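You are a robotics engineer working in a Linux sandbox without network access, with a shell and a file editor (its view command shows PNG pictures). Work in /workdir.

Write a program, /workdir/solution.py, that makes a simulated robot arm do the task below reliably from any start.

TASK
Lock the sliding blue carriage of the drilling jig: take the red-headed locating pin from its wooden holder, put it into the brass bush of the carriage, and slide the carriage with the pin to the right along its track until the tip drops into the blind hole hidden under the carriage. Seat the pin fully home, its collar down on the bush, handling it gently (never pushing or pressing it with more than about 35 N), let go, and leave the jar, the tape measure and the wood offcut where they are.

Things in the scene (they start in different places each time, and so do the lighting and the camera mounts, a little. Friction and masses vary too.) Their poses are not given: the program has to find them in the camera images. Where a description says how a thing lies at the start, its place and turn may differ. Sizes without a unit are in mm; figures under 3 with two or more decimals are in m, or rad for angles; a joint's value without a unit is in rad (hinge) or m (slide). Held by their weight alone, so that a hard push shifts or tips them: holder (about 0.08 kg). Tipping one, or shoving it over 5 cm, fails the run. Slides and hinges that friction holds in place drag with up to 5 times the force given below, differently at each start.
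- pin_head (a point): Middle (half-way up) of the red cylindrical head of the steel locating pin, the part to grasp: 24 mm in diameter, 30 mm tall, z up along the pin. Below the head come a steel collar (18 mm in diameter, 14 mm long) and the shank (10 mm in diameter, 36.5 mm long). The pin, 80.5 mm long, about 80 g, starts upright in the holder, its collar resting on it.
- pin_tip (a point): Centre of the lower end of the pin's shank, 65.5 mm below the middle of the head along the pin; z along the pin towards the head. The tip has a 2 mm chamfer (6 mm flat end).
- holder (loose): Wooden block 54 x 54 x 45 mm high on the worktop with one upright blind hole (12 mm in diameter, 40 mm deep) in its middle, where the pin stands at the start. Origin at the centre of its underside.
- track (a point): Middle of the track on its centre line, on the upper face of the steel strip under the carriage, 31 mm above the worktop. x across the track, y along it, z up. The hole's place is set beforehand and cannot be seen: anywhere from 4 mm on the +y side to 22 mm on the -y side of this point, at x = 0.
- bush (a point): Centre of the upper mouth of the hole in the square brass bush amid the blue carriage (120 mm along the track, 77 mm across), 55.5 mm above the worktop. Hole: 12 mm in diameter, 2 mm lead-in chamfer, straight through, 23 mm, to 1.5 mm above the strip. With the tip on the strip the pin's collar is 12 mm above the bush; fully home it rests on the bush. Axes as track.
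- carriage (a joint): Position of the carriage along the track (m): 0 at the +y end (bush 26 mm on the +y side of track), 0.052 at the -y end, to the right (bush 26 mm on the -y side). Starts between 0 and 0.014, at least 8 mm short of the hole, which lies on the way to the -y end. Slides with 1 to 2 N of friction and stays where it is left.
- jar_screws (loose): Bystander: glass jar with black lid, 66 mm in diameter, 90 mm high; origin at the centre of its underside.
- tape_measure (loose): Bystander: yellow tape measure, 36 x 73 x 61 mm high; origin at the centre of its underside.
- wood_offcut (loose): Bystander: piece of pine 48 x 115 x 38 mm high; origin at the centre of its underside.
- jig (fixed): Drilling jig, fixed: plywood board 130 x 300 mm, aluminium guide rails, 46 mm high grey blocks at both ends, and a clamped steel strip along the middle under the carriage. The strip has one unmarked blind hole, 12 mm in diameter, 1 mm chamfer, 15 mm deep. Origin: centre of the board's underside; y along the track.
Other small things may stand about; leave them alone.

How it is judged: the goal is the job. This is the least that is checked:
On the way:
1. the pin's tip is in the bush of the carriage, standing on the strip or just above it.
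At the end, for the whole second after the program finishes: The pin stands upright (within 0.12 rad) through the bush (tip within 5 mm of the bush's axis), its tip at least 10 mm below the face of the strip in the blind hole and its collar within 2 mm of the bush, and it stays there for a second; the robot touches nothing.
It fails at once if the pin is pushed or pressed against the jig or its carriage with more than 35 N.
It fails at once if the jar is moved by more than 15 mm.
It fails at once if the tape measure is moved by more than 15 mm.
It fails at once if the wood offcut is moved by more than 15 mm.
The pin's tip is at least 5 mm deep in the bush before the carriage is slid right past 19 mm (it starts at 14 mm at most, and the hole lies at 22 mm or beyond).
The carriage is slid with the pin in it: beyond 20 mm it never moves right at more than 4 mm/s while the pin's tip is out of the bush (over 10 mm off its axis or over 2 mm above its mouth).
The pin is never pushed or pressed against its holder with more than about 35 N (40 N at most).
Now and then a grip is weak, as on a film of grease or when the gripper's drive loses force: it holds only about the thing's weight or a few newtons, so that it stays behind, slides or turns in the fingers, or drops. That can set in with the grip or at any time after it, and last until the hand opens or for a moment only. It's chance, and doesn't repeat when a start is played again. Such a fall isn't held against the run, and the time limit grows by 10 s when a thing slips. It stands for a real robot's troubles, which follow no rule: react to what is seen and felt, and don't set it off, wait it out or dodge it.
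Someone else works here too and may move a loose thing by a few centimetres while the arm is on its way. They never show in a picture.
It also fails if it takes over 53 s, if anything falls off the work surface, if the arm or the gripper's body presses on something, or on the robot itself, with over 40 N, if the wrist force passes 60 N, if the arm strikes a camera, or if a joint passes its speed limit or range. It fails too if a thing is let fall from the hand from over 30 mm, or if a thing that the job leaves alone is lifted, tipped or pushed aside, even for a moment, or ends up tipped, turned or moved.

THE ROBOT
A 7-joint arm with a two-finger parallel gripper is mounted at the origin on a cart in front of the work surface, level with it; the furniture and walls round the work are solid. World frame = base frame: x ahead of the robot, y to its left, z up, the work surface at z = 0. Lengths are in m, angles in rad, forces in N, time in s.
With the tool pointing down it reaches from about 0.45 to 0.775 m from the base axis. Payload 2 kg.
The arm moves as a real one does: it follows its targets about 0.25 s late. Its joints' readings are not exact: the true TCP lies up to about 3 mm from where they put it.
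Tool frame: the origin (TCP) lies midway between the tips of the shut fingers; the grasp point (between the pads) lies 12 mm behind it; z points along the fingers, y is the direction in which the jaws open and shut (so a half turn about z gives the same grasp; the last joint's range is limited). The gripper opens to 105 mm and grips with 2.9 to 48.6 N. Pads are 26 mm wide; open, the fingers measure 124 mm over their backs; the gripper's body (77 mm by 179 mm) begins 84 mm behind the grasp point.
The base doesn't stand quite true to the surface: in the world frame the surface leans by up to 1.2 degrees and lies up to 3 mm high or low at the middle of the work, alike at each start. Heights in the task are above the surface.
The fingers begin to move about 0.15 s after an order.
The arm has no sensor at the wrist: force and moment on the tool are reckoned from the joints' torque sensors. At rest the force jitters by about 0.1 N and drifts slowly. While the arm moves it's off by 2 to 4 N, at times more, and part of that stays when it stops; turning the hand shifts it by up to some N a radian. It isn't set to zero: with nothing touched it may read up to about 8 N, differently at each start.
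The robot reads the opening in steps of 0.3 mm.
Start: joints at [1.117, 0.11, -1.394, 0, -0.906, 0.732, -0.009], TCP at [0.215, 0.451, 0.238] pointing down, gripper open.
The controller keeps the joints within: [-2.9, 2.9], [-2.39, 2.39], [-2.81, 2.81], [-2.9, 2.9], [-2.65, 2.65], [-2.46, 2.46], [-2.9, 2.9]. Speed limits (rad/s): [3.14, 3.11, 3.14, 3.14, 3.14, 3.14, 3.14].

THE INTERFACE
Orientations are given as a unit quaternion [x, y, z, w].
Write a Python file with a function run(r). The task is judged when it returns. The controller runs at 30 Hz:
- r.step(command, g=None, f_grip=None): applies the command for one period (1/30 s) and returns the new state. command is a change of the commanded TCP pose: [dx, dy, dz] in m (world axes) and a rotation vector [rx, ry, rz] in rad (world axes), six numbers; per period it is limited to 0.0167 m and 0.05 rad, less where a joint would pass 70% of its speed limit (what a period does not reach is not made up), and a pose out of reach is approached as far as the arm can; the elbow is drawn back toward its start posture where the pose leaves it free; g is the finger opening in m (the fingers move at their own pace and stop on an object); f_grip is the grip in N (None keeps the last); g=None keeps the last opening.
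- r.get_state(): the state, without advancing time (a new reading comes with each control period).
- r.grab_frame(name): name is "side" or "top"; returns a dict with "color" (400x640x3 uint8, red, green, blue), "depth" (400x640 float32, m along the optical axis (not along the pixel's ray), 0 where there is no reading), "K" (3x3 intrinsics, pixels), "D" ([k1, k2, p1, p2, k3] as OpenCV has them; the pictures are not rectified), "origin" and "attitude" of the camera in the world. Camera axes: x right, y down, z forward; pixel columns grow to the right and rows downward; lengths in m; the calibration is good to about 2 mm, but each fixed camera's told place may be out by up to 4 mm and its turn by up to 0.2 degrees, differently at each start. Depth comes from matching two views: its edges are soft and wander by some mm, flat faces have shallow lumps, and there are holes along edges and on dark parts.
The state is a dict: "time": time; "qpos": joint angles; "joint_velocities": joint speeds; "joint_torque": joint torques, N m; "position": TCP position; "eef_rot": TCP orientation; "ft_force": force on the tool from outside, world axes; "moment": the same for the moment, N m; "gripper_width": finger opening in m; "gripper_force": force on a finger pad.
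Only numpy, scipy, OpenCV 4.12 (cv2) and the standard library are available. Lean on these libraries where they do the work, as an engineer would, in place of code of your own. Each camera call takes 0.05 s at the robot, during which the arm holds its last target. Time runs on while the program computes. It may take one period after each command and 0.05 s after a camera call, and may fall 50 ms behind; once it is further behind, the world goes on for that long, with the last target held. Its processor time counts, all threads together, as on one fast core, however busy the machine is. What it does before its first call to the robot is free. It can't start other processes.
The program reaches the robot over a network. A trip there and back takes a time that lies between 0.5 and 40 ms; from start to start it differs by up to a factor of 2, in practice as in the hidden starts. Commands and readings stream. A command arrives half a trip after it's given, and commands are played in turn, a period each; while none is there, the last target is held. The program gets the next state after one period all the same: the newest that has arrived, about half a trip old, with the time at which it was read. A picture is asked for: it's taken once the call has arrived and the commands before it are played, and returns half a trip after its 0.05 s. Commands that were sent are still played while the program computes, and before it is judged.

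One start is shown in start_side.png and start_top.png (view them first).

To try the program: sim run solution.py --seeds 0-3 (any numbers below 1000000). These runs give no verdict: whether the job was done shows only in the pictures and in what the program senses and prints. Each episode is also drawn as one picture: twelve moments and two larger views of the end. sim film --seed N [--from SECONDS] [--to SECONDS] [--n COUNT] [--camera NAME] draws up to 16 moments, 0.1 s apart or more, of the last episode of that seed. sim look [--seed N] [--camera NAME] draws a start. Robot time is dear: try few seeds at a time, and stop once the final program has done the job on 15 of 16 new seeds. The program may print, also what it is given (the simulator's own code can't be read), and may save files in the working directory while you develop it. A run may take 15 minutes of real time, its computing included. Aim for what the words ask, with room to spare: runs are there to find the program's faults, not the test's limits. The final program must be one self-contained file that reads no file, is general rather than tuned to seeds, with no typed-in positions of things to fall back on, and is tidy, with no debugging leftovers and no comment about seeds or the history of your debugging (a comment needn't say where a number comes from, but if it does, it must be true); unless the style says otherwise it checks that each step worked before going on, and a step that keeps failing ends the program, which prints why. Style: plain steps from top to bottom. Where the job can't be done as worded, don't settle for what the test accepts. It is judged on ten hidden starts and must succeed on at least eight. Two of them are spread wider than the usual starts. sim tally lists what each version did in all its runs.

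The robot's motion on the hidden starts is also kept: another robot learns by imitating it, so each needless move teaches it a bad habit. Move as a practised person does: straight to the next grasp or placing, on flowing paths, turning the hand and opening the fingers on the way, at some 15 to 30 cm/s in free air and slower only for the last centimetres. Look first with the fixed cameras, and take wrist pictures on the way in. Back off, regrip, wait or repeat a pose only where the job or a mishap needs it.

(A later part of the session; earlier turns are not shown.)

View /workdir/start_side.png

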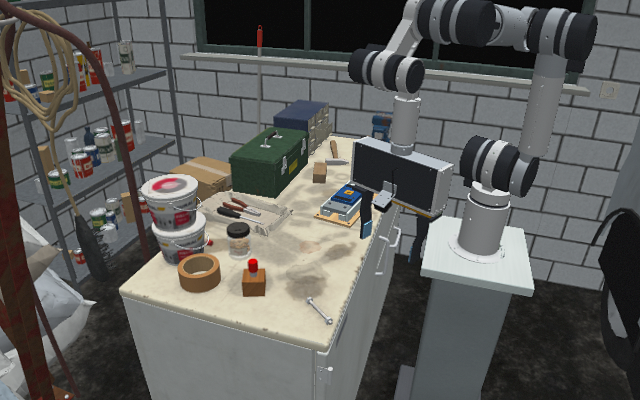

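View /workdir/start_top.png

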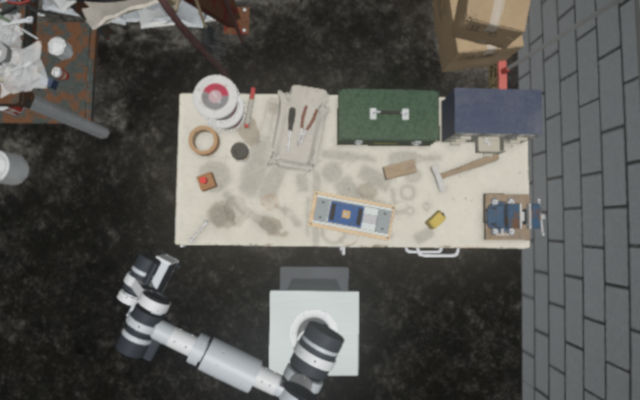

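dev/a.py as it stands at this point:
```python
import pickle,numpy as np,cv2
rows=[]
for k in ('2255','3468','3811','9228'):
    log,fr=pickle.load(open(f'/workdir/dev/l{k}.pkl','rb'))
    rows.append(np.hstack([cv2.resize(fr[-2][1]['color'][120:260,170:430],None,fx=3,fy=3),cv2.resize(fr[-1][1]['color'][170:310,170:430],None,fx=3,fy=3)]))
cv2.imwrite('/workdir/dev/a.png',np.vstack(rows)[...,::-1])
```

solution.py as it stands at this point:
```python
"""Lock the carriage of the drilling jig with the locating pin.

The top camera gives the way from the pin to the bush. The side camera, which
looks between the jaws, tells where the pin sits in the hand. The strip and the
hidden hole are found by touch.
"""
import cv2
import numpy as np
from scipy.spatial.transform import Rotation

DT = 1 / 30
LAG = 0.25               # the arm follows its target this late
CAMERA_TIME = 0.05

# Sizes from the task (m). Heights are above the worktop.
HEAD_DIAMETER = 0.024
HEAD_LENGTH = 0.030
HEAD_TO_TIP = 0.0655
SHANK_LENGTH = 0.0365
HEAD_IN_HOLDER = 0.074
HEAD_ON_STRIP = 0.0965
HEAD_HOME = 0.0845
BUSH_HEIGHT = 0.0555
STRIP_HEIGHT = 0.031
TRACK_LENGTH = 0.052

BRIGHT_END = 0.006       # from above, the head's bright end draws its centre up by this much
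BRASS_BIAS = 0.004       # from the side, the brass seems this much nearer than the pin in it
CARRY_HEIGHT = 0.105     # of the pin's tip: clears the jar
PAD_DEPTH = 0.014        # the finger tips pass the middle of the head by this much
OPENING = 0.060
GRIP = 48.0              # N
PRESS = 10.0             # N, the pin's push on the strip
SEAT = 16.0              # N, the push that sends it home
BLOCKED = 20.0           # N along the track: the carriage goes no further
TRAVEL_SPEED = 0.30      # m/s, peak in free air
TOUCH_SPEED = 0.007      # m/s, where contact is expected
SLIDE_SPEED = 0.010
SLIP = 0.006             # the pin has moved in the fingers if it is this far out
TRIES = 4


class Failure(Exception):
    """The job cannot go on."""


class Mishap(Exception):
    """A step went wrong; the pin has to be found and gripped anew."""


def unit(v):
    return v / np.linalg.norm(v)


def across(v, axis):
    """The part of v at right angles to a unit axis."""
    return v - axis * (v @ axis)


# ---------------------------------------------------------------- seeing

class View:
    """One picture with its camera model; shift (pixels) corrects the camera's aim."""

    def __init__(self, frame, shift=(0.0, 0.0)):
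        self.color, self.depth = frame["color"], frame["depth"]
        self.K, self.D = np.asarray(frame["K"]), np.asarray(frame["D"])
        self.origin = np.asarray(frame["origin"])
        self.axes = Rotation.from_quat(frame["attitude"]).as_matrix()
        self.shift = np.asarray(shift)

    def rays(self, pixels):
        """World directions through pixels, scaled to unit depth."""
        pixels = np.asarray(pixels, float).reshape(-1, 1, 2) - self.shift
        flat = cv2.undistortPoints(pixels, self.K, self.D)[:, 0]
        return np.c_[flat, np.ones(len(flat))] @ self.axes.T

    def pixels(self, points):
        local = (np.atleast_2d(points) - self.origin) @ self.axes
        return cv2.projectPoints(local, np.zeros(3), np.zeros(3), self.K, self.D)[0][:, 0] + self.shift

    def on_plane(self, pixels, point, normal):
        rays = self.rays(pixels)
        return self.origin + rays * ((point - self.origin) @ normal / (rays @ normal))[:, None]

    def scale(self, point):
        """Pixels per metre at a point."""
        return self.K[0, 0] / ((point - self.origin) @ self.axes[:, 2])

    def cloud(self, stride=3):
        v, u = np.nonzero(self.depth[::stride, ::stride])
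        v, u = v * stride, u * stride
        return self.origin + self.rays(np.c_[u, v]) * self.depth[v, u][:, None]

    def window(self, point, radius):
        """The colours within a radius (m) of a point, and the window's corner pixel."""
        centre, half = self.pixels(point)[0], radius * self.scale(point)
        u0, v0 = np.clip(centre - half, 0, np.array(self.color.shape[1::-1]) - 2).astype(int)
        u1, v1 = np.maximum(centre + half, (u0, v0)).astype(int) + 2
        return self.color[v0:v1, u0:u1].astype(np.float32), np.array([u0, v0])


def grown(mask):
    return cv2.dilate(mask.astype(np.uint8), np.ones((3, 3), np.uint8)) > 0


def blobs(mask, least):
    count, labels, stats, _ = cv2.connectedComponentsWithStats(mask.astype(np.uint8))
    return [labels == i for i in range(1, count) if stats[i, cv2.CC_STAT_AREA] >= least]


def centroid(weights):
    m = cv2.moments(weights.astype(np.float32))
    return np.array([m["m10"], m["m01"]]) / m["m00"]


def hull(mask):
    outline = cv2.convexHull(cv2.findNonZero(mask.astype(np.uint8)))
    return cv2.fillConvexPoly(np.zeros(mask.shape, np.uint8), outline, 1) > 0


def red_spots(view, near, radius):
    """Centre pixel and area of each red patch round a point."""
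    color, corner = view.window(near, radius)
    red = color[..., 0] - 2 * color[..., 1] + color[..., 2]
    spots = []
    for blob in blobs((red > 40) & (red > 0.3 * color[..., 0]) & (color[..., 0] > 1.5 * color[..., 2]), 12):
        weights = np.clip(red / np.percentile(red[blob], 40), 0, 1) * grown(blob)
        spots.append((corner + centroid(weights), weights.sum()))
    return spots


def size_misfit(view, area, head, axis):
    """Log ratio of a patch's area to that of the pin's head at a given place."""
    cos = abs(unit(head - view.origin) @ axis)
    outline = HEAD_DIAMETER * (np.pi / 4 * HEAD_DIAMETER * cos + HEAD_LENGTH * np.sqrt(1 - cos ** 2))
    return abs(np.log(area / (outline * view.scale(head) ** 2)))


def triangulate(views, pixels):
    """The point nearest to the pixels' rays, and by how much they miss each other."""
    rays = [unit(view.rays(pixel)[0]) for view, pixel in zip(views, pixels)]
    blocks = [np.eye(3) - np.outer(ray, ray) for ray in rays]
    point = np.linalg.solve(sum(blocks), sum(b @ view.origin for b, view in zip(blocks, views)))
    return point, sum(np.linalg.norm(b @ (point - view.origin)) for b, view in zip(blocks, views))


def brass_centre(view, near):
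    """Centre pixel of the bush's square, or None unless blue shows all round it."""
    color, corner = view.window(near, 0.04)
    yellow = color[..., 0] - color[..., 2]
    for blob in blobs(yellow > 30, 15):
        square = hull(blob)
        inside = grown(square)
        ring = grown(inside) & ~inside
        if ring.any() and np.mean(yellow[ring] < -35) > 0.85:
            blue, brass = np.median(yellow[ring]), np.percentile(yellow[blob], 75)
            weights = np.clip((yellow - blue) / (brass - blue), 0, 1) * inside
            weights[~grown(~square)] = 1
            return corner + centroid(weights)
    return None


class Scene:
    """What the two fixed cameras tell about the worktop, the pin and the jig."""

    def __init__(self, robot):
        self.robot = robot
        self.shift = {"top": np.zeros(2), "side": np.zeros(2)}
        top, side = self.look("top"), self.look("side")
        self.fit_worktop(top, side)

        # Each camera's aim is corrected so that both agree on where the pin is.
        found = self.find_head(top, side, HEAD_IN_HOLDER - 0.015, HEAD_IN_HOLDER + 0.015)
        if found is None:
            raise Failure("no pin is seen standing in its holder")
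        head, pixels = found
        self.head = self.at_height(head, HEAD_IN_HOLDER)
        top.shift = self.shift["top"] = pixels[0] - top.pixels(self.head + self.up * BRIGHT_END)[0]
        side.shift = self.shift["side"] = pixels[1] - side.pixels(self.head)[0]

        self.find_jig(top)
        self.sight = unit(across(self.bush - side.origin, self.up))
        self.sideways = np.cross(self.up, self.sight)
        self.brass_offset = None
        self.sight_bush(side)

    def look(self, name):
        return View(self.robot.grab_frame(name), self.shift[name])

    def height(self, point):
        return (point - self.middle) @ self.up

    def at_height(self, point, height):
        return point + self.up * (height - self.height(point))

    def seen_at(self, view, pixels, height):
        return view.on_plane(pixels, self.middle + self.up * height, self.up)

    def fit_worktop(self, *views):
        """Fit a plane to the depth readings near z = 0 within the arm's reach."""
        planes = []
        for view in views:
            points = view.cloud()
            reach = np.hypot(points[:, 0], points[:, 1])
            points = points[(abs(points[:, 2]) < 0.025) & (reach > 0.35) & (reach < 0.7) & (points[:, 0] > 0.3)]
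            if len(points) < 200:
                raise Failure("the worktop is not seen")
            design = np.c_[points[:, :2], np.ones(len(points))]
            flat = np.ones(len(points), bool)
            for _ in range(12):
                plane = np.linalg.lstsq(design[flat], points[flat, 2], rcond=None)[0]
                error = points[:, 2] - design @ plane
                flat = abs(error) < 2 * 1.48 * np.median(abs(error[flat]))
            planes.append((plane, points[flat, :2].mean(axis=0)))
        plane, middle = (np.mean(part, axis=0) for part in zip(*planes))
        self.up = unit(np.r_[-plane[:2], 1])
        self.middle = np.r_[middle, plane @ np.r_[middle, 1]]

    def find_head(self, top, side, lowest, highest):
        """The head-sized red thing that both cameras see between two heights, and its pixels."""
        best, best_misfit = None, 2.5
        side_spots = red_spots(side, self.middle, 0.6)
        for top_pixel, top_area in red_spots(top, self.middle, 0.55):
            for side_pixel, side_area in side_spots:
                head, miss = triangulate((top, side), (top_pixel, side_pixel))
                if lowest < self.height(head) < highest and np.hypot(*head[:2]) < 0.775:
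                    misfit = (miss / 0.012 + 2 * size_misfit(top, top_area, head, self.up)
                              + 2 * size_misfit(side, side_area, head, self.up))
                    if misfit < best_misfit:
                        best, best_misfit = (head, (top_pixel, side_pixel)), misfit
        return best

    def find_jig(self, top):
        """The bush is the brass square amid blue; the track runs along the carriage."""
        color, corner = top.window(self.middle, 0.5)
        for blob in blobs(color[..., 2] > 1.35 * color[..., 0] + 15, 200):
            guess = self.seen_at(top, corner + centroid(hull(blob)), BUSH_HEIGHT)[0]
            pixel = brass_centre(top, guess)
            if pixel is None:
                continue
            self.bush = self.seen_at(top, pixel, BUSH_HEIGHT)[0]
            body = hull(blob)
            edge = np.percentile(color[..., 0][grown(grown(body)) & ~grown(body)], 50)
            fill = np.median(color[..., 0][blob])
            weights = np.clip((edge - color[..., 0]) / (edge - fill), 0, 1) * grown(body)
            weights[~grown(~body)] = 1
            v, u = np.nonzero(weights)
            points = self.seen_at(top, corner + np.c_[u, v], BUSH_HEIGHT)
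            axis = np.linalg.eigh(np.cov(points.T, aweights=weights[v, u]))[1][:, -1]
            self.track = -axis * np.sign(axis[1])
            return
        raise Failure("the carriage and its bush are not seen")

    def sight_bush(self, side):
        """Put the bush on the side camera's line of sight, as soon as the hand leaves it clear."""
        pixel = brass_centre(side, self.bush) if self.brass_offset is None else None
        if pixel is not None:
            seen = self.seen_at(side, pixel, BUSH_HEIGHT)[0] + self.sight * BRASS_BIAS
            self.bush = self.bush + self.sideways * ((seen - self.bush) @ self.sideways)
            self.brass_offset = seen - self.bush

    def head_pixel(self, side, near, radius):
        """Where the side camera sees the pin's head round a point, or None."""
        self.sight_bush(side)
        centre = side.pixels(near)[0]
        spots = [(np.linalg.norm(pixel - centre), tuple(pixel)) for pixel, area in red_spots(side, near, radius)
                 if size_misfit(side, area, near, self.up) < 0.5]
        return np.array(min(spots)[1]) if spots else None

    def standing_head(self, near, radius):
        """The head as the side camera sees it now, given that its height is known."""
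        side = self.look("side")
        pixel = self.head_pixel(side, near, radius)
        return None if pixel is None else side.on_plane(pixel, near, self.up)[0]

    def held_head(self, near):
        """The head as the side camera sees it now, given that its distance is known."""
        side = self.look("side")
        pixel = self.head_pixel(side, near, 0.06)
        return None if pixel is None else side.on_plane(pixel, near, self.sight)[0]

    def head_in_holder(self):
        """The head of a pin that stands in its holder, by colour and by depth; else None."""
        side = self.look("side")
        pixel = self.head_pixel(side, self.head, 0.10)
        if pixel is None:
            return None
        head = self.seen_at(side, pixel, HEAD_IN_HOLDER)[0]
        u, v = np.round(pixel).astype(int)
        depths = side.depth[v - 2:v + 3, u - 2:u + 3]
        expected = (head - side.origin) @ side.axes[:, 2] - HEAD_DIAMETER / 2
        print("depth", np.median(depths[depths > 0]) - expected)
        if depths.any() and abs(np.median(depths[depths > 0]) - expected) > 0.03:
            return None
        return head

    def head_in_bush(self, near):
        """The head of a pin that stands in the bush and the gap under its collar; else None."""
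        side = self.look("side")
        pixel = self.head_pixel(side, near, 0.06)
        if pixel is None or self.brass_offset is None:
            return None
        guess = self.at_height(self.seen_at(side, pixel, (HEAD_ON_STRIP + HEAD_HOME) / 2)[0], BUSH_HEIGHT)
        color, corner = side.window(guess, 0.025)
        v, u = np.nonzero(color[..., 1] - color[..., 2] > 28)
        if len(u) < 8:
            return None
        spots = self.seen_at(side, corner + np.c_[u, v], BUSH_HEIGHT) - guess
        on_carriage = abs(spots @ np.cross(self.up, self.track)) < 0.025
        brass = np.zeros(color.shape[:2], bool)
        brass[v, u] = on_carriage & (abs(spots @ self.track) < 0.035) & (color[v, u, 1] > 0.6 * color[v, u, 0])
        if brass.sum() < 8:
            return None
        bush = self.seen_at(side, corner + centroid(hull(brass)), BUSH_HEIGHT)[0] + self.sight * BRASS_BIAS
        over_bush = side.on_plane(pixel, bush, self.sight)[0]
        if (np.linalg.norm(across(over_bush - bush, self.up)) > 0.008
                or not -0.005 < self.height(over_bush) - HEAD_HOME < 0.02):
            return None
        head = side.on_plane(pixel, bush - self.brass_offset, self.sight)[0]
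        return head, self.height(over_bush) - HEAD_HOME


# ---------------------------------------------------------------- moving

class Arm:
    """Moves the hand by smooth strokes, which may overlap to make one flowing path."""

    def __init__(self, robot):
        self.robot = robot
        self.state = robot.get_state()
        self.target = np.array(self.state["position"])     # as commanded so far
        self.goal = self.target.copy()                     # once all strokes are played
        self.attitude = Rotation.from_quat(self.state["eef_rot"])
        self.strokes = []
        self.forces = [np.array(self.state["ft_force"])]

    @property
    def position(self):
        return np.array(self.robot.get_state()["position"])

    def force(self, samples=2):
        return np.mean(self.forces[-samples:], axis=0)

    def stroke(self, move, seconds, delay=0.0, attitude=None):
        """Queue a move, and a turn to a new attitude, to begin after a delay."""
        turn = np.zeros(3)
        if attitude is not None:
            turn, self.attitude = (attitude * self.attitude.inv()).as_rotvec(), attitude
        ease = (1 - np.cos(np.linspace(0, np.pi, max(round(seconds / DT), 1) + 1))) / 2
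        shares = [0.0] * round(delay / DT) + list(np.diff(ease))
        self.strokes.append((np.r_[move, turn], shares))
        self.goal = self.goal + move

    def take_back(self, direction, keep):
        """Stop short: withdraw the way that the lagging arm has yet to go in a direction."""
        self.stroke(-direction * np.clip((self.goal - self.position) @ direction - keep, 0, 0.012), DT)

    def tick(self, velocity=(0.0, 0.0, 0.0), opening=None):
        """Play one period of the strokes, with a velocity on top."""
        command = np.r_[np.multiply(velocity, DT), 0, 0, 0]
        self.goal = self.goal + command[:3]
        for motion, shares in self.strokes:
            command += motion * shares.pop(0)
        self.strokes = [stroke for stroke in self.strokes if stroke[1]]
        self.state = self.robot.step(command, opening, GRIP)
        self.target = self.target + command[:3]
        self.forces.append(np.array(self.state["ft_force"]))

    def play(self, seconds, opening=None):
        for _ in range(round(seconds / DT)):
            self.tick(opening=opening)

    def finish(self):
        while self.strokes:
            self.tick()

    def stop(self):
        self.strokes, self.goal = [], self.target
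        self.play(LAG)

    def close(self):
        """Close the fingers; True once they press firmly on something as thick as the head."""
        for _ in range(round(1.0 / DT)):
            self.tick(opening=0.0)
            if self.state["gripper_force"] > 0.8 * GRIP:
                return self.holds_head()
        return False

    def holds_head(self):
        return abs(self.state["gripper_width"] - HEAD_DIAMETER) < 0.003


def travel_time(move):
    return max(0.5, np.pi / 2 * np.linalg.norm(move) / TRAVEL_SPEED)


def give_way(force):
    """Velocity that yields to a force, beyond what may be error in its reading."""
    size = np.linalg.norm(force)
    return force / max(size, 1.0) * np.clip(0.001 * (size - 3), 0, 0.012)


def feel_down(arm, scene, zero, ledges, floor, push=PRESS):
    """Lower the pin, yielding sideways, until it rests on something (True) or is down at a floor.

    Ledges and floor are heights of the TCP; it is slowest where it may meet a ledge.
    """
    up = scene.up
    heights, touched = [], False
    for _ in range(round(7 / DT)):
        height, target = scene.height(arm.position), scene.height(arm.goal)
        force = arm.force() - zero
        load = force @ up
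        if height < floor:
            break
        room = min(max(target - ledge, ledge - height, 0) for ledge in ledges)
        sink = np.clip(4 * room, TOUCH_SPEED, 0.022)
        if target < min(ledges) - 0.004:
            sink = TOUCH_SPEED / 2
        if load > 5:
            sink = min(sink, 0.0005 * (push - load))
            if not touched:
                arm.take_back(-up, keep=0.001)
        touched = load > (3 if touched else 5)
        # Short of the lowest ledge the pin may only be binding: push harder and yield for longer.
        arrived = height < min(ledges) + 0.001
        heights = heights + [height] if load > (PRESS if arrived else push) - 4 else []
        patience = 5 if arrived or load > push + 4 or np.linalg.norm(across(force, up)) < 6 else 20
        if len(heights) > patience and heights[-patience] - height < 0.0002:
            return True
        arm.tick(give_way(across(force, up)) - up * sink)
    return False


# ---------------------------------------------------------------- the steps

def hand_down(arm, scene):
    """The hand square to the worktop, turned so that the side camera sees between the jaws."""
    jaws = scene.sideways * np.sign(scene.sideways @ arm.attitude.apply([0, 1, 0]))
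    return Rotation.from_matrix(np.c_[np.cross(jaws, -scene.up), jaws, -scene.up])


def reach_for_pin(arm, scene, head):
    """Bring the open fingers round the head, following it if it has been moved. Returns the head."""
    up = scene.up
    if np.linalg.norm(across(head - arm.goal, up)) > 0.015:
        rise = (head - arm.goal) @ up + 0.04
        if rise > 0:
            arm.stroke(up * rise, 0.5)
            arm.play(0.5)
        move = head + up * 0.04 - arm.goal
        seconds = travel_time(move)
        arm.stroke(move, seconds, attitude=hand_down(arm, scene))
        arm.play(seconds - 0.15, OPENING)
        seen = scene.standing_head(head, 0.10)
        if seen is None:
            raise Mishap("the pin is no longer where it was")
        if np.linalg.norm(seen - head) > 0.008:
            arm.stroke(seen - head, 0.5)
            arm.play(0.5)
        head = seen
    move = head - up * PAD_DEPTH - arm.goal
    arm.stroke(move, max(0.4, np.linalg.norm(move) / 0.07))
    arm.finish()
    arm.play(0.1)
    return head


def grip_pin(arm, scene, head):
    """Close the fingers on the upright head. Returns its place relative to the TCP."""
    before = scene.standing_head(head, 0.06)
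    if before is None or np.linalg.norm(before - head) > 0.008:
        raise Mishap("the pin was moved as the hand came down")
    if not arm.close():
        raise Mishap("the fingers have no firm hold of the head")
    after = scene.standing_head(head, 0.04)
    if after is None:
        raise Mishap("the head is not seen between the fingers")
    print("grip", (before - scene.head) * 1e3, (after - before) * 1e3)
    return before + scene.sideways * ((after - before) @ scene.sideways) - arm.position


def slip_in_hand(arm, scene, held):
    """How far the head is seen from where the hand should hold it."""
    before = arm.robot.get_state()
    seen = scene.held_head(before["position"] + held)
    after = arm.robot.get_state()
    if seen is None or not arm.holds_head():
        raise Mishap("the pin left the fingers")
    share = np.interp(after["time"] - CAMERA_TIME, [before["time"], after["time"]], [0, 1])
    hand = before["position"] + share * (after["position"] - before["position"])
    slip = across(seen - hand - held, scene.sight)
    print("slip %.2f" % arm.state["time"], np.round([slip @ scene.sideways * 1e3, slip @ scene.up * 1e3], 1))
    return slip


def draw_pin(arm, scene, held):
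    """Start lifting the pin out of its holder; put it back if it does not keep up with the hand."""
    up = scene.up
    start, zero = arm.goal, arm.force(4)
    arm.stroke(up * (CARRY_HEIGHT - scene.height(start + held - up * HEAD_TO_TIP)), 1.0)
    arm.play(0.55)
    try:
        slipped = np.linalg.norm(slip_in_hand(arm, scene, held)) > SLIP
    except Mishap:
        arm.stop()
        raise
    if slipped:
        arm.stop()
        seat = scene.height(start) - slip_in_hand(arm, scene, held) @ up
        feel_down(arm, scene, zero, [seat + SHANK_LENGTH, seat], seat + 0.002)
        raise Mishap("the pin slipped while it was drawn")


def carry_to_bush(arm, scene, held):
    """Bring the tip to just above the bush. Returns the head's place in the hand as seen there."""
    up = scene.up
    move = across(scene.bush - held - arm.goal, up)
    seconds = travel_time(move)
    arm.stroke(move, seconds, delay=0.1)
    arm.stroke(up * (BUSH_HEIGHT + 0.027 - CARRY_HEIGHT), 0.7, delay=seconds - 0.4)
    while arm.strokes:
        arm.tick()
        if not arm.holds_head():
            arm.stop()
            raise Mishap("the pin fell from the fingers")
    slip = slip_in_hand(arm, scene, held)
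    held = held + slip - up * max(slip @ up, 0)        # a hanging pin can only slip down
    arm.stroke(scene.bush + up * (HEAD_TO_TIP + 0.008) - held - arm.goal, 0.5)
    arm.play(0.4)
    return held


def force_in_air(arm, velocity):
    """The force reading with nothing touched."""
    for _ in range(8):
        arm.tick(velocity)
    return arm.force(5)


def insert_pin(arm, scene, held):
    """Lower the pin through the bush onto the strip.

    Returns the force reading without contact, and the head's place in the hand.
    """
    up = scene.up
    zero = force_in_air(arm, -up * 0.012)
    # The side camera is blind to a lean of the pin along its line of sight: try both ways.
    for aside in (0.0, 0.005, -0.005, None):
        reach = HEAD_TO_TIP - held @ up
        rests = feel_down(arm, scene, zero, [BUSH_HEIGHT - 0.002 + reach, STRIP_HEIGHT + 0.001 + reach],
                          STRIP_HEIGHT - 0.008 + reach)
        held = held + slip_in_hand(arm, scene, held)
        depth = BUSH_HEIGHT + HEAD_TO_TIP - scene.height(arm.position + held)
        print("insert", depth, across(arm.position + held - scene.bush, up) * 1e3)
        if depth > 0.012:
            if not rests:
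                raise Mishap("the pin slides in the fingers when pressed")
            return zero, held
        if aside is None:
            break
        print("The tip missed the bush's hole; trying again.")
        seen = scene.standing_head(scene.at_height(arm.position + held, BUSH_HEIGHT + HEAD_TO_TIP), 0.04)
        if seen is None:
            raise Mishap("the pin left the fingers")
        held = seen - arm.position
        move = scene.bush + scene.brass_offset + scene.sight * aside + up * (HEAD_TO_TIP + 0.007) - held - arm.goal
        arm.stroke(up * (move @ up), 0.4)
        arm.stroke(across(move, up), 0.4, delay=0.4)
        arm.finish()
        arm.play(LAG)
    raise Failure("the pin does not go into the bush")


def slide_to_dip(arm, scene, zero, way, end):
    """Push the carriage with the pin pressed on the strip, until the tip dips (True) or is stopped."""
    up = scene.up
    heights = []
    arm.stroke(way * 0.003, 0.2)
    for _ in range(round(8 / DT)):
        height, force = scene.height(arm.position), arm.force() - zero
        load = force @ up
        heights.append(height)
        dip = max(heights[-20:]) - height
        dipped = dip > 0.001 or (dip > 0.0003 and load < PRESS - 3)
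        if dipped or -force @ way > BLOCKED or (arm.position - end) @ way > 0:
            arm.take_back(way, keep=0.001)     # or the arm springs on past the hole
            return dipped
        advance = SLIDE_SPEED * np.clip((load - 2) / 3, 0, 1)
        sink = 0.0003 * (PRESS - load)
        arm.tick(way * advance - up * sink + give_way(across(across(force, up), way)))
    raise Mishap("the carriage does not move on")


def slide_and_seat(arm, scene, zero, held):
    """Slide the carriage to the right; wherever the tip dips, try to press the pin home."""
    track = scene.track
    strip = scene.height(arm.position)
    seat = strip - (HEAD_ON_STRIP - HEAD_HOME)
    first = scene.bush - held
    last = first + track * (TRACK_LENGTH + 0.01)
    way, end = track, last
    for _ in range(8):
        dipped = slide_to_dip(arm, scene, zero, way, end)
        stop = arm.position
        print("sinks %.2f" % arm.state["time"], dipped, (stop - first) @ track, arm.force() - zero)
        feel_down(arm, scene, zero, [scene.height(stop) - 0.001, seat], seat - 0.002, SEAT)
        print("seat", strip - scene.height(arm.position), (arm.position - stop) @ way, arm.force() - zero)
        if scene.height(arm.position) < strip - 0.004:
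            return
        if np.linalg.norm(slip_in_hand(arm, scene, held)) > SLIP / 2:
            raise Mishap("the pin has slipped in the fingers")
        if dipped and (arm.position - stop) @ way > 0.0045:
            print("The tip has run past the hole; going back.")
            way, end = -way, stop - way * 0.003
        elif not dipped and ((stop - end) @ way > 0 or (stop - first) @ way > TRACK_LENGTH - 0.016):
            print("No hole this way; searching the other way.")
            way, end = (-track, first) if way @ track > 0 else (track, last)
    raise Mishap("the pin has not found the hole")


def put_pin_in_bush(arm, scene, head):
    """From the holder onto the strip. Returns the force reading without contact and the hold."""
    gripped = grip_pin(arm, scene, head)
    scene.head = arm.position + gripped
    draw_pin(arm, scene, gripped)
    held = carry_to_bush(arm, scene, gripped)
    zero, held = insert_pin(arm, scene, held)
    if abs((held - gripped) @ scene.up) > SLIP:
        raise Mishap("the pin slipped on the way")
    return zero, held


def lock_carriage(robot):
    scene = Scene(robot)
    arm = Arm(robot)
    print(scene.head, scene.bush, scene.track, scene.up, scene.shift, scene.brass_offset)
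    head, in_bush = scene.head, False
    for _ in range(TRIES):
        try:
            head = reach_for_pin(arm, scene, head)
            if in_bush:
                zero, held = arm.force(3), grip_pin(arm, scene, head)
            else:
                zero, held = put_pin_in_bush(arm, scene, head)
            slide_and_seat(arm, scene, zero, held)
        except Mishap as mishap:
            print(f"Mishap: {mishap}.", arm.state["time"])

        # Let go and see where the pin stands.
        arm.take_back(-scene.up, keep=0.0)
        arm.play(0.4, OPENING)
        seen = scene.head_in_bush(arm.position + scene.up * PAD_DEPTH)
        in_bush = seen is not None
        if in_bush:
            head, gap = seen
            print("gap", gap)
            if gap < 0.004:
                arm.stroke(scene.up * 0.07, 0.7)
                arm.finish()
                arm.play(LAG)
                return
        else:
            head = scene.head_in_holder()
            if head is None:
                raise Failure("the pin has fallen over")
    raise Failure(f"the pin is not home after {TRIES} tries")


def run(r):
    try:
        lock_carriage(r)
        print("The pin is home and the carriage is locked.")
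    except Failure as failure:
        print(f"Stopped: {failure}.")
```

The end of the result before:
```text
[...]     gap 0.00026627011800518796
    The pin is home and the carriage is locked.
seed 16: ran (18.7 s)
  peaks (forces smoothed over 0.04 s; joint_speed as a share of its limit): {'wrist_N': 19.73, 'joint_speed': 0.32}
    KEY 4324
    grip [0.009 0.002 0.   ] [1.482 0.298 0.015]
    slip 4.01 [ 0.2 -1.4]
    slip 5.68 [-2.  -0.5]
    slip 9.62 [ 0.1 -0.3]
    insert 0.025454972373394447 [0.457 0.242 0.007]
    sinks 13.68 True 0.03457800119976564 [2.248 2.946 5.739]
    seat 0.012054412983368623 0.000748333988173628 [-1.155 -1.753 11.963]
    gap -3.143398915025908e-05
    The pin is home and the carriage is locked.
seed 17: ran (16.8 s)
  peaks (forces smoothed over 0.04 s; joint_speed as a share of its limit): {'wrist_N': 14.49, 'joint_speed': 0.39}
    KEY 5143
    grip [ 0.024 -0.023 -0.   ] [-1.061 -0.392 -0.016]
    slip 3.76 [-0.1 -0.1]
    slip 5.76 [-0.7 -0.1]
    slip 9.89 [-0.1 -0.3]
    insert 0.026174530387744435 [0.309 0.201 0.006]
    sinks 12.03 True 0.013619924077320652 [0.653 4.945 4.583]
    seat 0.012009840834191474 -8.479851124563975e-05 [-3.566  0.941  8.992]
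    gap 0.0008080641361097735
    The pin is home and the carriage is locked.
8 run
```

```bash
cd /workdir; cat > dev/a.py <<'E'
import sys,pickle; sys.path.insert(0,'/workdir')
from solution import *
log,fr=pickle.load(open('/workdir/dev/l3228.pkl','rb'))
ims=[cv2.resize(f['color'][130:330,160:440],None,fx=3,fy=3,interpolation=cv2.INTER_NEAREST) for n,f,s in fr[:4]]
cv2.imwrite('/workdir/dev/a.png',np.vstack([np.hstack(ims[:2]),np.hstack(ims[2:])])[...,::-1])
class Fk:
    def grab_frame(s,n): return s.f[n]
r=Fk(); r.f={n:f for n,f,_ in fr[:2]}; sc=Scene(r); print(sc.head,sc.bush,sc.shift)
for n,f,s in fr[1:4]:
    v=View(f); print(s['position'],[(p,a,size_misfit(v,a,sc.head,sc.up)) for p,a in red_spots(v,sc.head,.1)])
E
python3 dev/a.py
```

View /workdir/dev/a.png

```text
[0.40861141 0.23924147 0.08323026] [ 0.54229694 -0.03032624  0.05937557] {'top': array([-0.01738618, -0.15987844]), 'side': array([ 0.29331311, -1.73565989])}
[0.21496583 0.45111635 0.23786802] [(array([326.0400737 , 240.49838785]), np.float32(47.19565), np.float64(0.9910284402994715))]
[0.38541955 0.26523302 0.14252779] [(array([325.8951897 , 240.10018115]), np.float32(44.36161), np.float64(1.052955664264272))]
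[0.40705143 0.2390809  0.13587217] [(array([326.03994491, 240.84710746]), np.float32(52.481926), np.float64(0.8848612863687704))]
```

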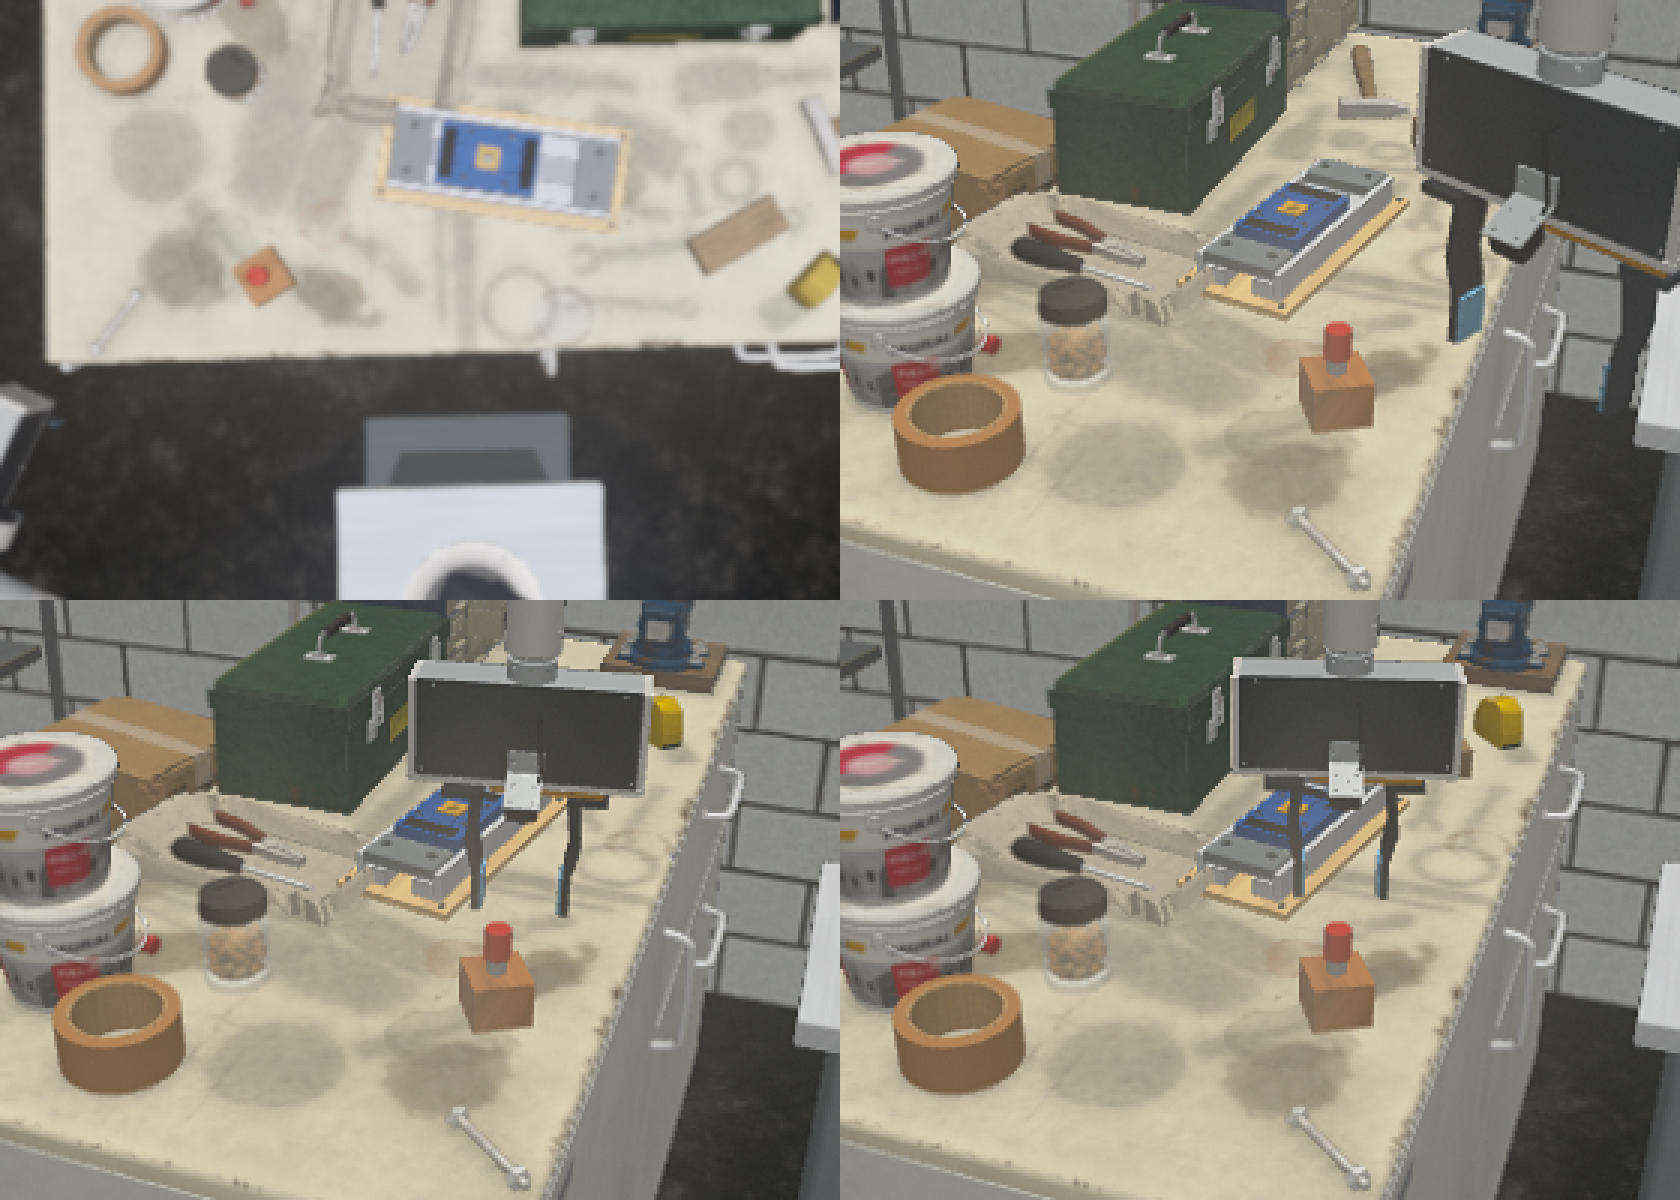

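```bash
cd /workdir; cat > dev/a.py <<'E'
import sys,pickle,glob; sys.path.insert(0,'/workdir')
from solution import *
np.set_printoptions(linewidth=220)
class Fk:
    def grab_frame(s,n): return s.f[n]
for g in sorted(glob.glob('/workdir/dev/l*.pkl')):
    log,fr=pickle.load(open(g,'rb'))
    r=Fk(); r.f={n:f for n,f,_ in fr[:2]}; sc=Scene(r)
    side,top=sc.look('side'),sc.look('top')
    def px(v,p): u,w=v.pixels(p)[0].round().astype(int); return v.color[w-1:w+1,u-1:u+2].mean((0,1)).round().astype(int)
    h=sc.head
    print(g[-8:-4],'side',px(side,h-sc.up*.009),'cap',px(side,h+sc.up*.015),'wood',px(side,h-sc.up*.029+sc.sideways*.017),px(side,h-sc.up*.07),'| top',px(top,h+sc.up*.015),px(top,h-sc.up*.029+[0,-.02,0]),'blue',px(top,sc.bush+sc.track*.028),px(side,sc.bush-sc.track*.028))
    if '3228' in g:
        c,_=side.window(h,.025); print((c[...,0]-2*c[...,1]+c[...,2]).astype(int))
E
python3 dev/a.py
```

```text
2255 side [131  20  15] cap [208   7   6] wood [170 113  62] [106  73  43] | top [212  80  75] [186 140 100] blue [ 75 121 182] [ 44  95 166]
2701 side [132  16  12] cap [224   8   8] wood [175 115  60] [89 61 35] | top [229 102  95] [180 139 103] blue [ 90 119 171] [ 42  94 169]
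2915 side [110  16  14] cap [216   4   5] wood [169 116  62] [90 65 38] | top [227 107 100] [174 138 104] blue [ 87 110 154] [ 36  79 140]
3228 side [147  91  79] cap [208 199 171] wood [179 132  94] [139 112  87] | top [207  95  89] [194 152 114] blue [ 92 128 186] [152 142 121]
[[-19 -16 -18 -18 -19 -20 -21 -18 -19 -15 -21 -21 -21 -18 -20 -16 -19 -19 -15 -20 -16]
 [-17 -17 -18 -19 -20 -16 -19 -18 -18 -19 -17 -19 -18 -19 -21 -21 -19 -20 -18 -20 -19]
 [-19 -18 -20 -18 -18 -20 -16 -21 -19 -18 -18 -17 -19 -17 -19 -20 -21 -22 -18 -21 -21]
 [-18 -17 -17 -16 -19 -20 -20 -19 -21 -19 -18 -18 -19 -18 -17 -19 -17 -18 -22 -22 -17]
 [-18 -18 -18 -22 -17 -18 -18 -18 -19 -17 -17 -18 -20 -18 -17 -18 -19 -20 -18 -18 -20]
 [-17 -19 -19 -21 -20 -20 -16 -21 -22 -21 -19 -20 -19 -18 -20 -17 -17 -19 -21 -20 -19]
 [-19 -20 -19 -18 -19 -21 -19 -20 -19 -19 -18 -18 -21 -22 -18 -18 -17 -19 -17 -16 -16]
 [-19 -17 -18 -17 -21 -20 -17  17  59  59  60  57  20 -18 -19 -17 -17 -15 -18 -17 -17]
 [-17 -20 -17 -20 -20 -21  56 103 101 100 103 107 108  58 -17 -17 -13 -17 -15 -16 -18]
 [-17 -19 -19 -19 -19   2 100  97  98  98 100 101 105 107  52 -18 -18 -17 -17 -16 -15]
 [-19 -17 -18 -18 -17  21  66  96  97  96  99 101 104 105  38 -17 -13 -16 -18 -15 -15]
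 [-18 -18 -19 -16 -20  17  31  55  85  87  90  95  82  53  34 -19 -17 -16 -19 -19 -18]
 [-16 -19 -19 -17 -18  18  33  37  38  43  44  47  39  43  33 -18 -16 -17 -15 -17 -18]
 [-15 -15 -15 -16 -19  18  35  38  41  41  42  43  44  45  23 -18 -15 -17 -19 -18 -19]
 [-10 -11 -14 -13 -19  20  33  39  39  43  45  46  42  41  22 -21 -19 -17 -20 -21 -17]
 [ -8  -8 -11  -7 -10  29  34  39  42  44  43  45  45  41  23 -23 -20 -16 -16 -18 -21]
 [ -8  -8  -8  -8  -8  30  35  39  37  43  42  44  42  39  22 -20 -16 -20 -16 -18 -21]
 [-12 -12 -11  -9 -13  33  36  40  40  41  43  43  43  40  25   2  12 -16 -19 -18 -16]
 [-13  -6  -4   0  -3  27  35  39  42  43  45  42  40  40  21  10  10  -4 -21 -14 -14]
 [ 11  10   7   9   8  23  35  38  41  44  42  43  39  38   8  12  10  10 -14 -18 -15]
 [  9   8   8   9   8   6   9  27  38  43  40  38  26  22   8   9   8  10   3 -15 -12]
 [  8  11   7   8   8   8  -2  -5  -7   9   5  -5  -2  13  11  11  12  12  12 -15 -13]]
3468 side [146  19  12] cap [230   5   4] wood [182 113  60] [110  71  40] | top [222  80  73] [182 135  95] blue [ 74 120 183] [ 45 104 182]
3811 side [158  16  10] cap [185   8   6] wood [154 104  54] [110  76  43] | top [224  98  92] [178 136  93] blue [ 65 104 164] [ 46  86 145]
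4324 side [119  22  17] cap [244  34  27] wood [224 149  80] [105  71  43] | top [233  90  83] [195 148 106] blue [ 71 117 182] [ 48 118 217]
4814 side [129  17  12] cap [242   4   4] wood [185 122  67] [104  70  42] | top [237 119 112] [181 142 109] blue [ 93 118 165] [ 55  96 154]
5143 side [135  14  10] cap [210   3   4] wood [155 102  52] [93 62 34] | top [225 102  96] [156 125  97] blue [ 83 109 156] [ 37  80 131]
5385 side [131  18  13] cap [220   7   8] wood [155 102  54] [84 58 34] | top [219  73  70] [168 124  87] blue [ 72 117 179] [ 63  94 135]
5831 side [102  19  16] cap [224   4   4] wood [167 110  61] [79 55 35] | top [225  90  86] [163 120  83] blue [ 62 104 157] [ 61  89 128]
7494 side [137  66  57] cap [242  60  44] wood [186 132  81] [106  84  65] | top [236 103  96] [173 131  94] blue [ 60 103 164] [ 73 107 162]
7624 side [139  60  53] cap [241  48  34] wood [201 138  85] [118  90  65] | top [236  95  89] [184 140 100] blue [ 71 118 176] [ 76 115 170]
8028 side [151  59  51] cap [161  54  47] wood [138 100  66] [104  81  61] | top [206  74  69] [177 133  92] blue [ 73 116 179] [ 90 101 119]
8954 side [137  31  24] cap [246   5   6] wood [176 116  65] [97 68 42] | top [238 107 101] [159 116  80] blue [ 68 111 171] [ 73 110 171]
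9228 side [112  21  17] cap [218   6   4] wood [170 115  61] [88 62 38] | top [213  82  78] [188 143 101] blue [ 75 120 186] [ 44 101 177]
9823 side [114  18  14] cap [252   6   6] wood [183 123  68] [84 57 34] | top [238 104  98] [173 132  92] blue [ 69 113 180] [ 60 102 169]
```

```bash
cd /workdir; python3 - <<'E'
s=open('solution.py').read()
def rep(a,b):
    global s
    assert a in s,a
    s=s.replace(a,b)
a=s.index("    red = color[..., 0] - 2"); b=s.index("        weights = np.clip(red /")
s=s[:a]+'''    warm, yellow = color[..., 0] - color[..., 1], color[..., 1] - color[..., 2]
    red = warm - 1.15 * np.maximum(yellow, 0)      # about nil on wood, and untouched by white glare
    spots = []
    for blob in blobs((red > 20) & (red > 0.35 * warm), 12):
'''+s[b:]
rep('''    if seen is None or not arm.holds_head():
        raise Mishap("the pin left the fingers")
    share''','''    if not arm.holds_head():
        raise Mishap("the pin left the fingers")
    if seen is None:
        return np.zeros(3)
    share''')
open('solution.py','w').write(s)
E
cat > dev/a.py <<'E'
import sys,pickle,glob,time; sys.path.insert(0,'/workdir')
from solution import *
np.set_printoptions(linewidth=220,precision=1,suppress=True)
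class Fk:
    def grab_frame(s,n): return s.f[n]
for g in sorted(glob.glob('/workdir/dev/l*.pkl')):
    log,fr=pickle.load(open(g,'rb'))
    r=Fk(); r.f={n:f for n,f,_ in fr[:2]}; t=time.time(); sc=Scene(r); t=time.time()-t
    side,top=sc.look('side'),sc.look('top')
    c=[]
    for tp,ta in red_spots(top,sc.middle,.55):
        for sp,sa in red_spots(side,sc.middle,.6):
            h,m=triangulate((top,side),(tp,sp))
            if .05<sc.height(h)<.1 and m<.04: c.append((round(np.hypot(*h[:2]),2),round(m/.012,1),round(size_misfit(top,ta,h,sc.up),2),round(size_misfit(side,sa,h,sc.up),2)))
    o=[]
    for n,f,s in fr[3:-1]:
        v=View(f,sc.shift['side']); near=s['position']+[0,0,.013]
        o.append(min([size_misfit(v,a,near,sc.up) for p,a in red_spots(v,near,.06)]+[9]))
    r.f['side']=fr[-2][1]; x=sc.head_in_bush(fr[-2][2]['position']+[0,0,.013])
    print(g[-8:-4],'%.3f'%t,np.array(c).round(2).tolist(),'max misfit %.2f'%max(o),'off %.1f'%(sc.brass_offset@sc.sight*1e3) if sc.brass_offset is not None else None,x and round(x[1]*1e3,1),sc.shift['side'])
E
python3 dev/a.py
```

```text
2255 0.106 [[0.89, 0.2, 0.2, 0.57], [0.65, 0.1, 0.01, 0.17]] max misfit 0.26 off 3.1 0.6 [1.3 2.3]
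2701 0.092 [[0.89, 0.5, 0.2, 0.57], [0.61, 0.1, 0.05, 0.19]] max misfit 0.20 off -2.0 1.3 [ 2.4 -1.1]
2915 0.065 [[0.88, 0.3, 0.21, 0.55], [0.58, 0.1, 0.04, 0.14]] max misfit 0.22 off 0.5 1.1 [-0.1  0.7]
3228 0.057 [[0.88, 0.4, 0.19, 0.58], [0.47, 0.0, 0.03, 0.09]] max misfit 0.48 off -0.0 4.2 [0.1 1.1]
3468 0.054 [[0.88, 0.8, 0.2, 0.58], [0.52, 0.0, 0.04, 0.18]] max misfit 0.23 off -1.2 0.2 [-0.  -1.8]
3811 0.053 [[0.89, 0.6, 0.19, 0.56], [0.62, 0.1, 0.09, 0.21]] max misfit 0.30 off 1.8 0.6 [0.1 1.1]
4324 0.053 [[0.88, 0.7, 0.21, 0.56], [0.65, 0.1, 0.03, 0.15]] max misfit 0.23 off 0.3 0.5 [-1.2 -1. ]
4814 0.067 [[0.88, 0.6, 0.21, 0.55], [0.51, 0.0, 0.06, 0.15]] max misfit 0.20 off -0.4 0.6 [0.3 0.5]
5143 0.057 [[0.88, 0.4, 0.18, 0.58], [0.53, 0.0, 0.01, 0.18]] max misfit 0.20 off -0.8 1.0 [ 0.  -0.7]
5385 0.134 [[0.88, 0.9, 0.22, 0.57], [0.71, 0.1, 0.01, 0.2]] max misfit 0.34 off -1.6 -0.1 [-0.6 -1.3]
5831 0.086 [[0.64, 0.1, 0.0, 0.15]] max misfit 0.26 off -3.7 1.2 [-0.  -2.6]
7494 0.065 [[0.88, 0.7, 0.24, 0.57], [0.51, 0.0, 0.04, 0.12]] max misfit 0.17 off -1.2 0.3 [ 0.1 -0.9]
7624 0.053 [[0.68, 0.1, 0.0, 0.17]] max misfit 0.25 off -4.5 0.4 [-0.2 -2.3]
8028 0.055 [[0.88, 0.3, 0.18, 0.6], [0.53, 0.0, 0.11, 0.18]] max misfit 0.31 None None [-2.5 -0.9]
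8954 0.064 [[0.89, 0.2, 0.29, 0.59], [0.55, 0.0, 0.09, 0.11]] max misfit 0.18 off -0.5 0.4 [-0.2  0.3]
9228 0.051 [[0.88, 0.2, 0.24, 0.57], [0.63, 0.1, 0.05, 0.15]] max misfit 0.24 off 1.2 1.3 [-0.2  0.6]
9823 0.057 [[0.88, 0.6, 0.29, 0.58], [0.53, 0.0, 0.06, 0.09]] max misfit 0.18 off -2.1 1.2 [ 0.2 -1.2]
```

```bash
cd /workdir; python3 - <<'E'
import re
s=open('solution.py').read()
def rep(a,b):
    global s
    assert a in s,a
    s=s.replace(a,b)
rep("        self.brass_offset = None\n","        self.bush_sighted, self.brass_offset = False, np.zeros(3)\n")
rep("brass_centre(side, self.bush) if self.brass_offset is None else None","None if self.bush_sighted else brass_centre(side, self.bush)")
rep("            self.brass_offset = seen - self.bush\n","            self.bush_sighted, self.brass_offset = True, seen - self.bush\n")
rep("if pixel is None or self.brass_offset is None:","if pixel is None:")
rep('''        if (np.linalg.norm(across(over_bush - bush, self.up)) > 0.008
''','''        if (np.linalg.norm(bush - self.bush - self.track * TRACK_LENGTH / 2) > TRACK_LENGTH / 2 + 0.02
                or np.linalg.norm(across(over_bush - bush, self.up)) > 0.008
''')
rep("< 0.775:","< 0.82:"); rep("self.up) < 0.5]","self.up) < 0.6]")
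rep('raise Failure("the pin has fallen over")','raise Failure("the pin stands neither in the bush nor in its holder")')
open('solution.py','w').write(s)
E
cat > dev/a.py <<'E'
import sys,pickle,glob,time; sys.path.insert(0,'/workdir')
from solution import *
np.set_printoptions(linewidth=220,precision=3,suppress=True)
class Fk:
    def grab_frame(s,n): return s.f[n]
for g in sorted(glob.glob('/workdir/dev/l*.pkl')):
    log,fr=pickle.load(open(g,'rb'))
    r=Fk(); r.f={n:f for n,f,_ in fr[:2]}; sc=Scene(r)
    P=sc.look('top').cloud(1); d=P-sc.head; a=d@sc.sideways; b=d@sc.sight
    body=np.hypot(np.maximum(abs(a)-.09,0),np.maximum(abs(b)-.04,0))[(P[:,2]>.16)&(P[:,0]>.5)]
    fing=np.hypot(np.maximum(abs(a)-.04,0),np.maximum(abs(b)-.013,0))[(P[:,2]>.07)&(np.hypot(a,b)>.04)]
    print(g[-8:-4],sc.head,sc.bush,'body clr %.3f finger clr %.3f'%(np.sort(body)[5],np.sort(fing)[5]))
log,fr=pickle.load(open('/workdir/dev/l4324.pkl','rb'))
p=np.array([l[2]['position'] for l in log]);t=np.array([l[2]['time'] for l in log])
for i in range(0,215,5): print('%.2f'%t[i],log[i][0][:8],p[i],'%.0f'%(np.linalg.norm(p[i+2]-p[i])/(t[i+2]-t[i])*100),'cm/s',round(log[i][2]['gripper_width']*1e3))
E
python3 dev/a.py
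```

```text
2255 [0.569 0.318 0.084] [ 0.525 -0.024  0.058] body clr 0.065 finger clr 0.040
2701 [0.462 0.4   0.085] [0.538 0.055 0.059] body clr 0.186 finger clr 0.106
2915 [0.495 0.307 0.086] [ 0.501 -0.008  0.062] body clr 0.135 finger clr 0.064
3228 [0.409 0.24  0.083] [ 0.542 -0.029  0.059] body clr 0.240 finger clr 0.169
3468 [0.473 0.227 0.081] [ 0.431 -0.031  0.057] body clr 0.181 finger clr 0.121
3811 [0.54  0.314 0.083] [0.505 0.031 0.057] body clr 0.103 finger clr 0.059
4324 [0.557 0.329 0.082] [0.431 0.115 0.059] body clr 0.077 finger clr 0.060
4814 [0.436 0.267 0.082] [ 0.467 -0.02   0.058] body clr 0.208 finger clr 0.153
5143 [0.462 0.26  0.086] [ 0.528 -0.043  0.062] body clr 0.178 finger clr 0.106
5385 [0.564 0.428 0.085] [0.447 0.068 0.059] body clr 0.095 finger clr 0.140
5831 [0.515 0.373 0.081] [0.481 0.037 0.055] body clr 0.126 finger clr 0.107
7494 [0.438 0.269 0.082] [0.463 0.071 0.06 ] body clr 0.204 finger clr 0.140
7624 [0.533 0.42  0.083] [0.54  0.014 0.055] body clr 0.118 finger clr 0.132
8028 [0.447 0.292 0.084] [ 0.425 -0.101  0.057] body clr 0.200 finger clr 0.141
8954 [0.469 0.281 0.082] [ 0.489 -0.049  0.057] body clr 0.172 finger clr 0.138
9228 [0.507 0.365 0.088] [ 0.458 -0.042  0.063] body clr 0.133 finger clr 0.090
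9823 [0.496 0.193 0.077] [ 0.516 -0.022  0.054] body clr 0.177 finger clr 0.107
0.17 reach_fo [0.215 0.451 0.238] 0 cm/s 105
0.33 reach_fo [0.215 0.451 0.238] 0 cm/s 103
0.50 reach_fo [0.218 0.45  0.238] 8 cm/s 78
0.67 reach_fo [0.233 0.445 0.236] 14 cm/s 61
0.83 reach_fo [0.257 0.437 0.229] 20 cm/s 60
1.00 reach_fo [0.289 0.426 0.218] 25 cm/s 60
1.17 reach_fo [0.327 0.41  0.202] 28 cm/s 60
1.33 reach_fo [0.369 0.394 0.187] 29 cm/s 60
1.50 reach_fo [0.413 0.379 0.173] 28 cm/s 60
1.67 reach_fo [0.456 0.365 0.159] 26 cm/s 60
1.83 reach_fo [0.493 0.351 0.146] 22 cm/s 60
2.07 reach_fo [0.532 0.337 0.133] 12 cm/s 60
2.23 reach_fo [0.546 0.331 0.127] 7 cm/s 60
2.40 reach_fo [0.554 0.33  0.12 ] 6 cm/s 60
2.57 reach_fo [0.559 0.331 0.109] 10 cm/s 60
2.73 reach_fo [0.558 0.33  0.091] 10 cm/s 60
2.90 reach_fo [0.557 0.33  0.077] 4 cm/s 60
3.14 close [0.558 0.33  0.071] 1 cm/s 60
3.31 close [0.558 0.33  0.07 ] 0 cm/s 38
3.54 draw_pin [0.558 0.33  0.069] 0 cm/s 23
3.71 draw_pin [0.558 0.33  0.069] 0 cm/s 23
3.88 draw_pin [0.556 0.329 0.07 ] 7 cm/s 23
4.12 carry_to [0.557 0.329 0.1  ] 14 cm/s 23
4.28 carry_to [0.558 0.329 0.12 ] 11 cm/s 23
4.45 carry_to [0.556 0.327 0.139] 13 cm/s 23
4.62 carry_to [0.552 0.316 0.159] 18 cm/s 23
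4.78 carry_to [0.536 0.29  0.167] 23 cm/s 23
4.95 carry_to [0.516 0.254 0.169] 28 cm/s 23
5.12 carry_to [0.492 0.213 0.169] 28 cm/s 23
5.28 carry_to [0.468 0.173 0.167] 25 cm/s 23
5.45 carry_to [0.449 0.141 0.162] 17 cm/s 23
5.62 carry_to [0.437 0.122 0.154] 9 cm/s 23
5.85 carry_to [0.43  0.115 0.142] 3 cm/s 23
6.02 carry_to [0.428 0.114 0.139] 2 cm/s 23
6.18 force_in [0.43  0.114 0.135] 5 cm/s 23
6.35 force_in [0.431 0.114 0.127] 5 cm/s 23
6.52 feel_dow [0.431 0.114 0.121] 2 cm/s 23
6.68 feel_dow [0.431 0.114 0.117] 2 cm/s 23
6.85 feel_dow [0.431 0.114 0.114] 1 cm/s 23
7.02 feel_dow [0.431 0.114 0.113] 1 cm/s 23
7.18 feel_dow [0.431 0.114 0.111] 1 cm/s 23
7.35 feel_dow [0.432 0.114 0.11 ] 1 cm/s 23
7.52 feel_dow [0.431 0.114 0.109] 1 cm/s 23
```

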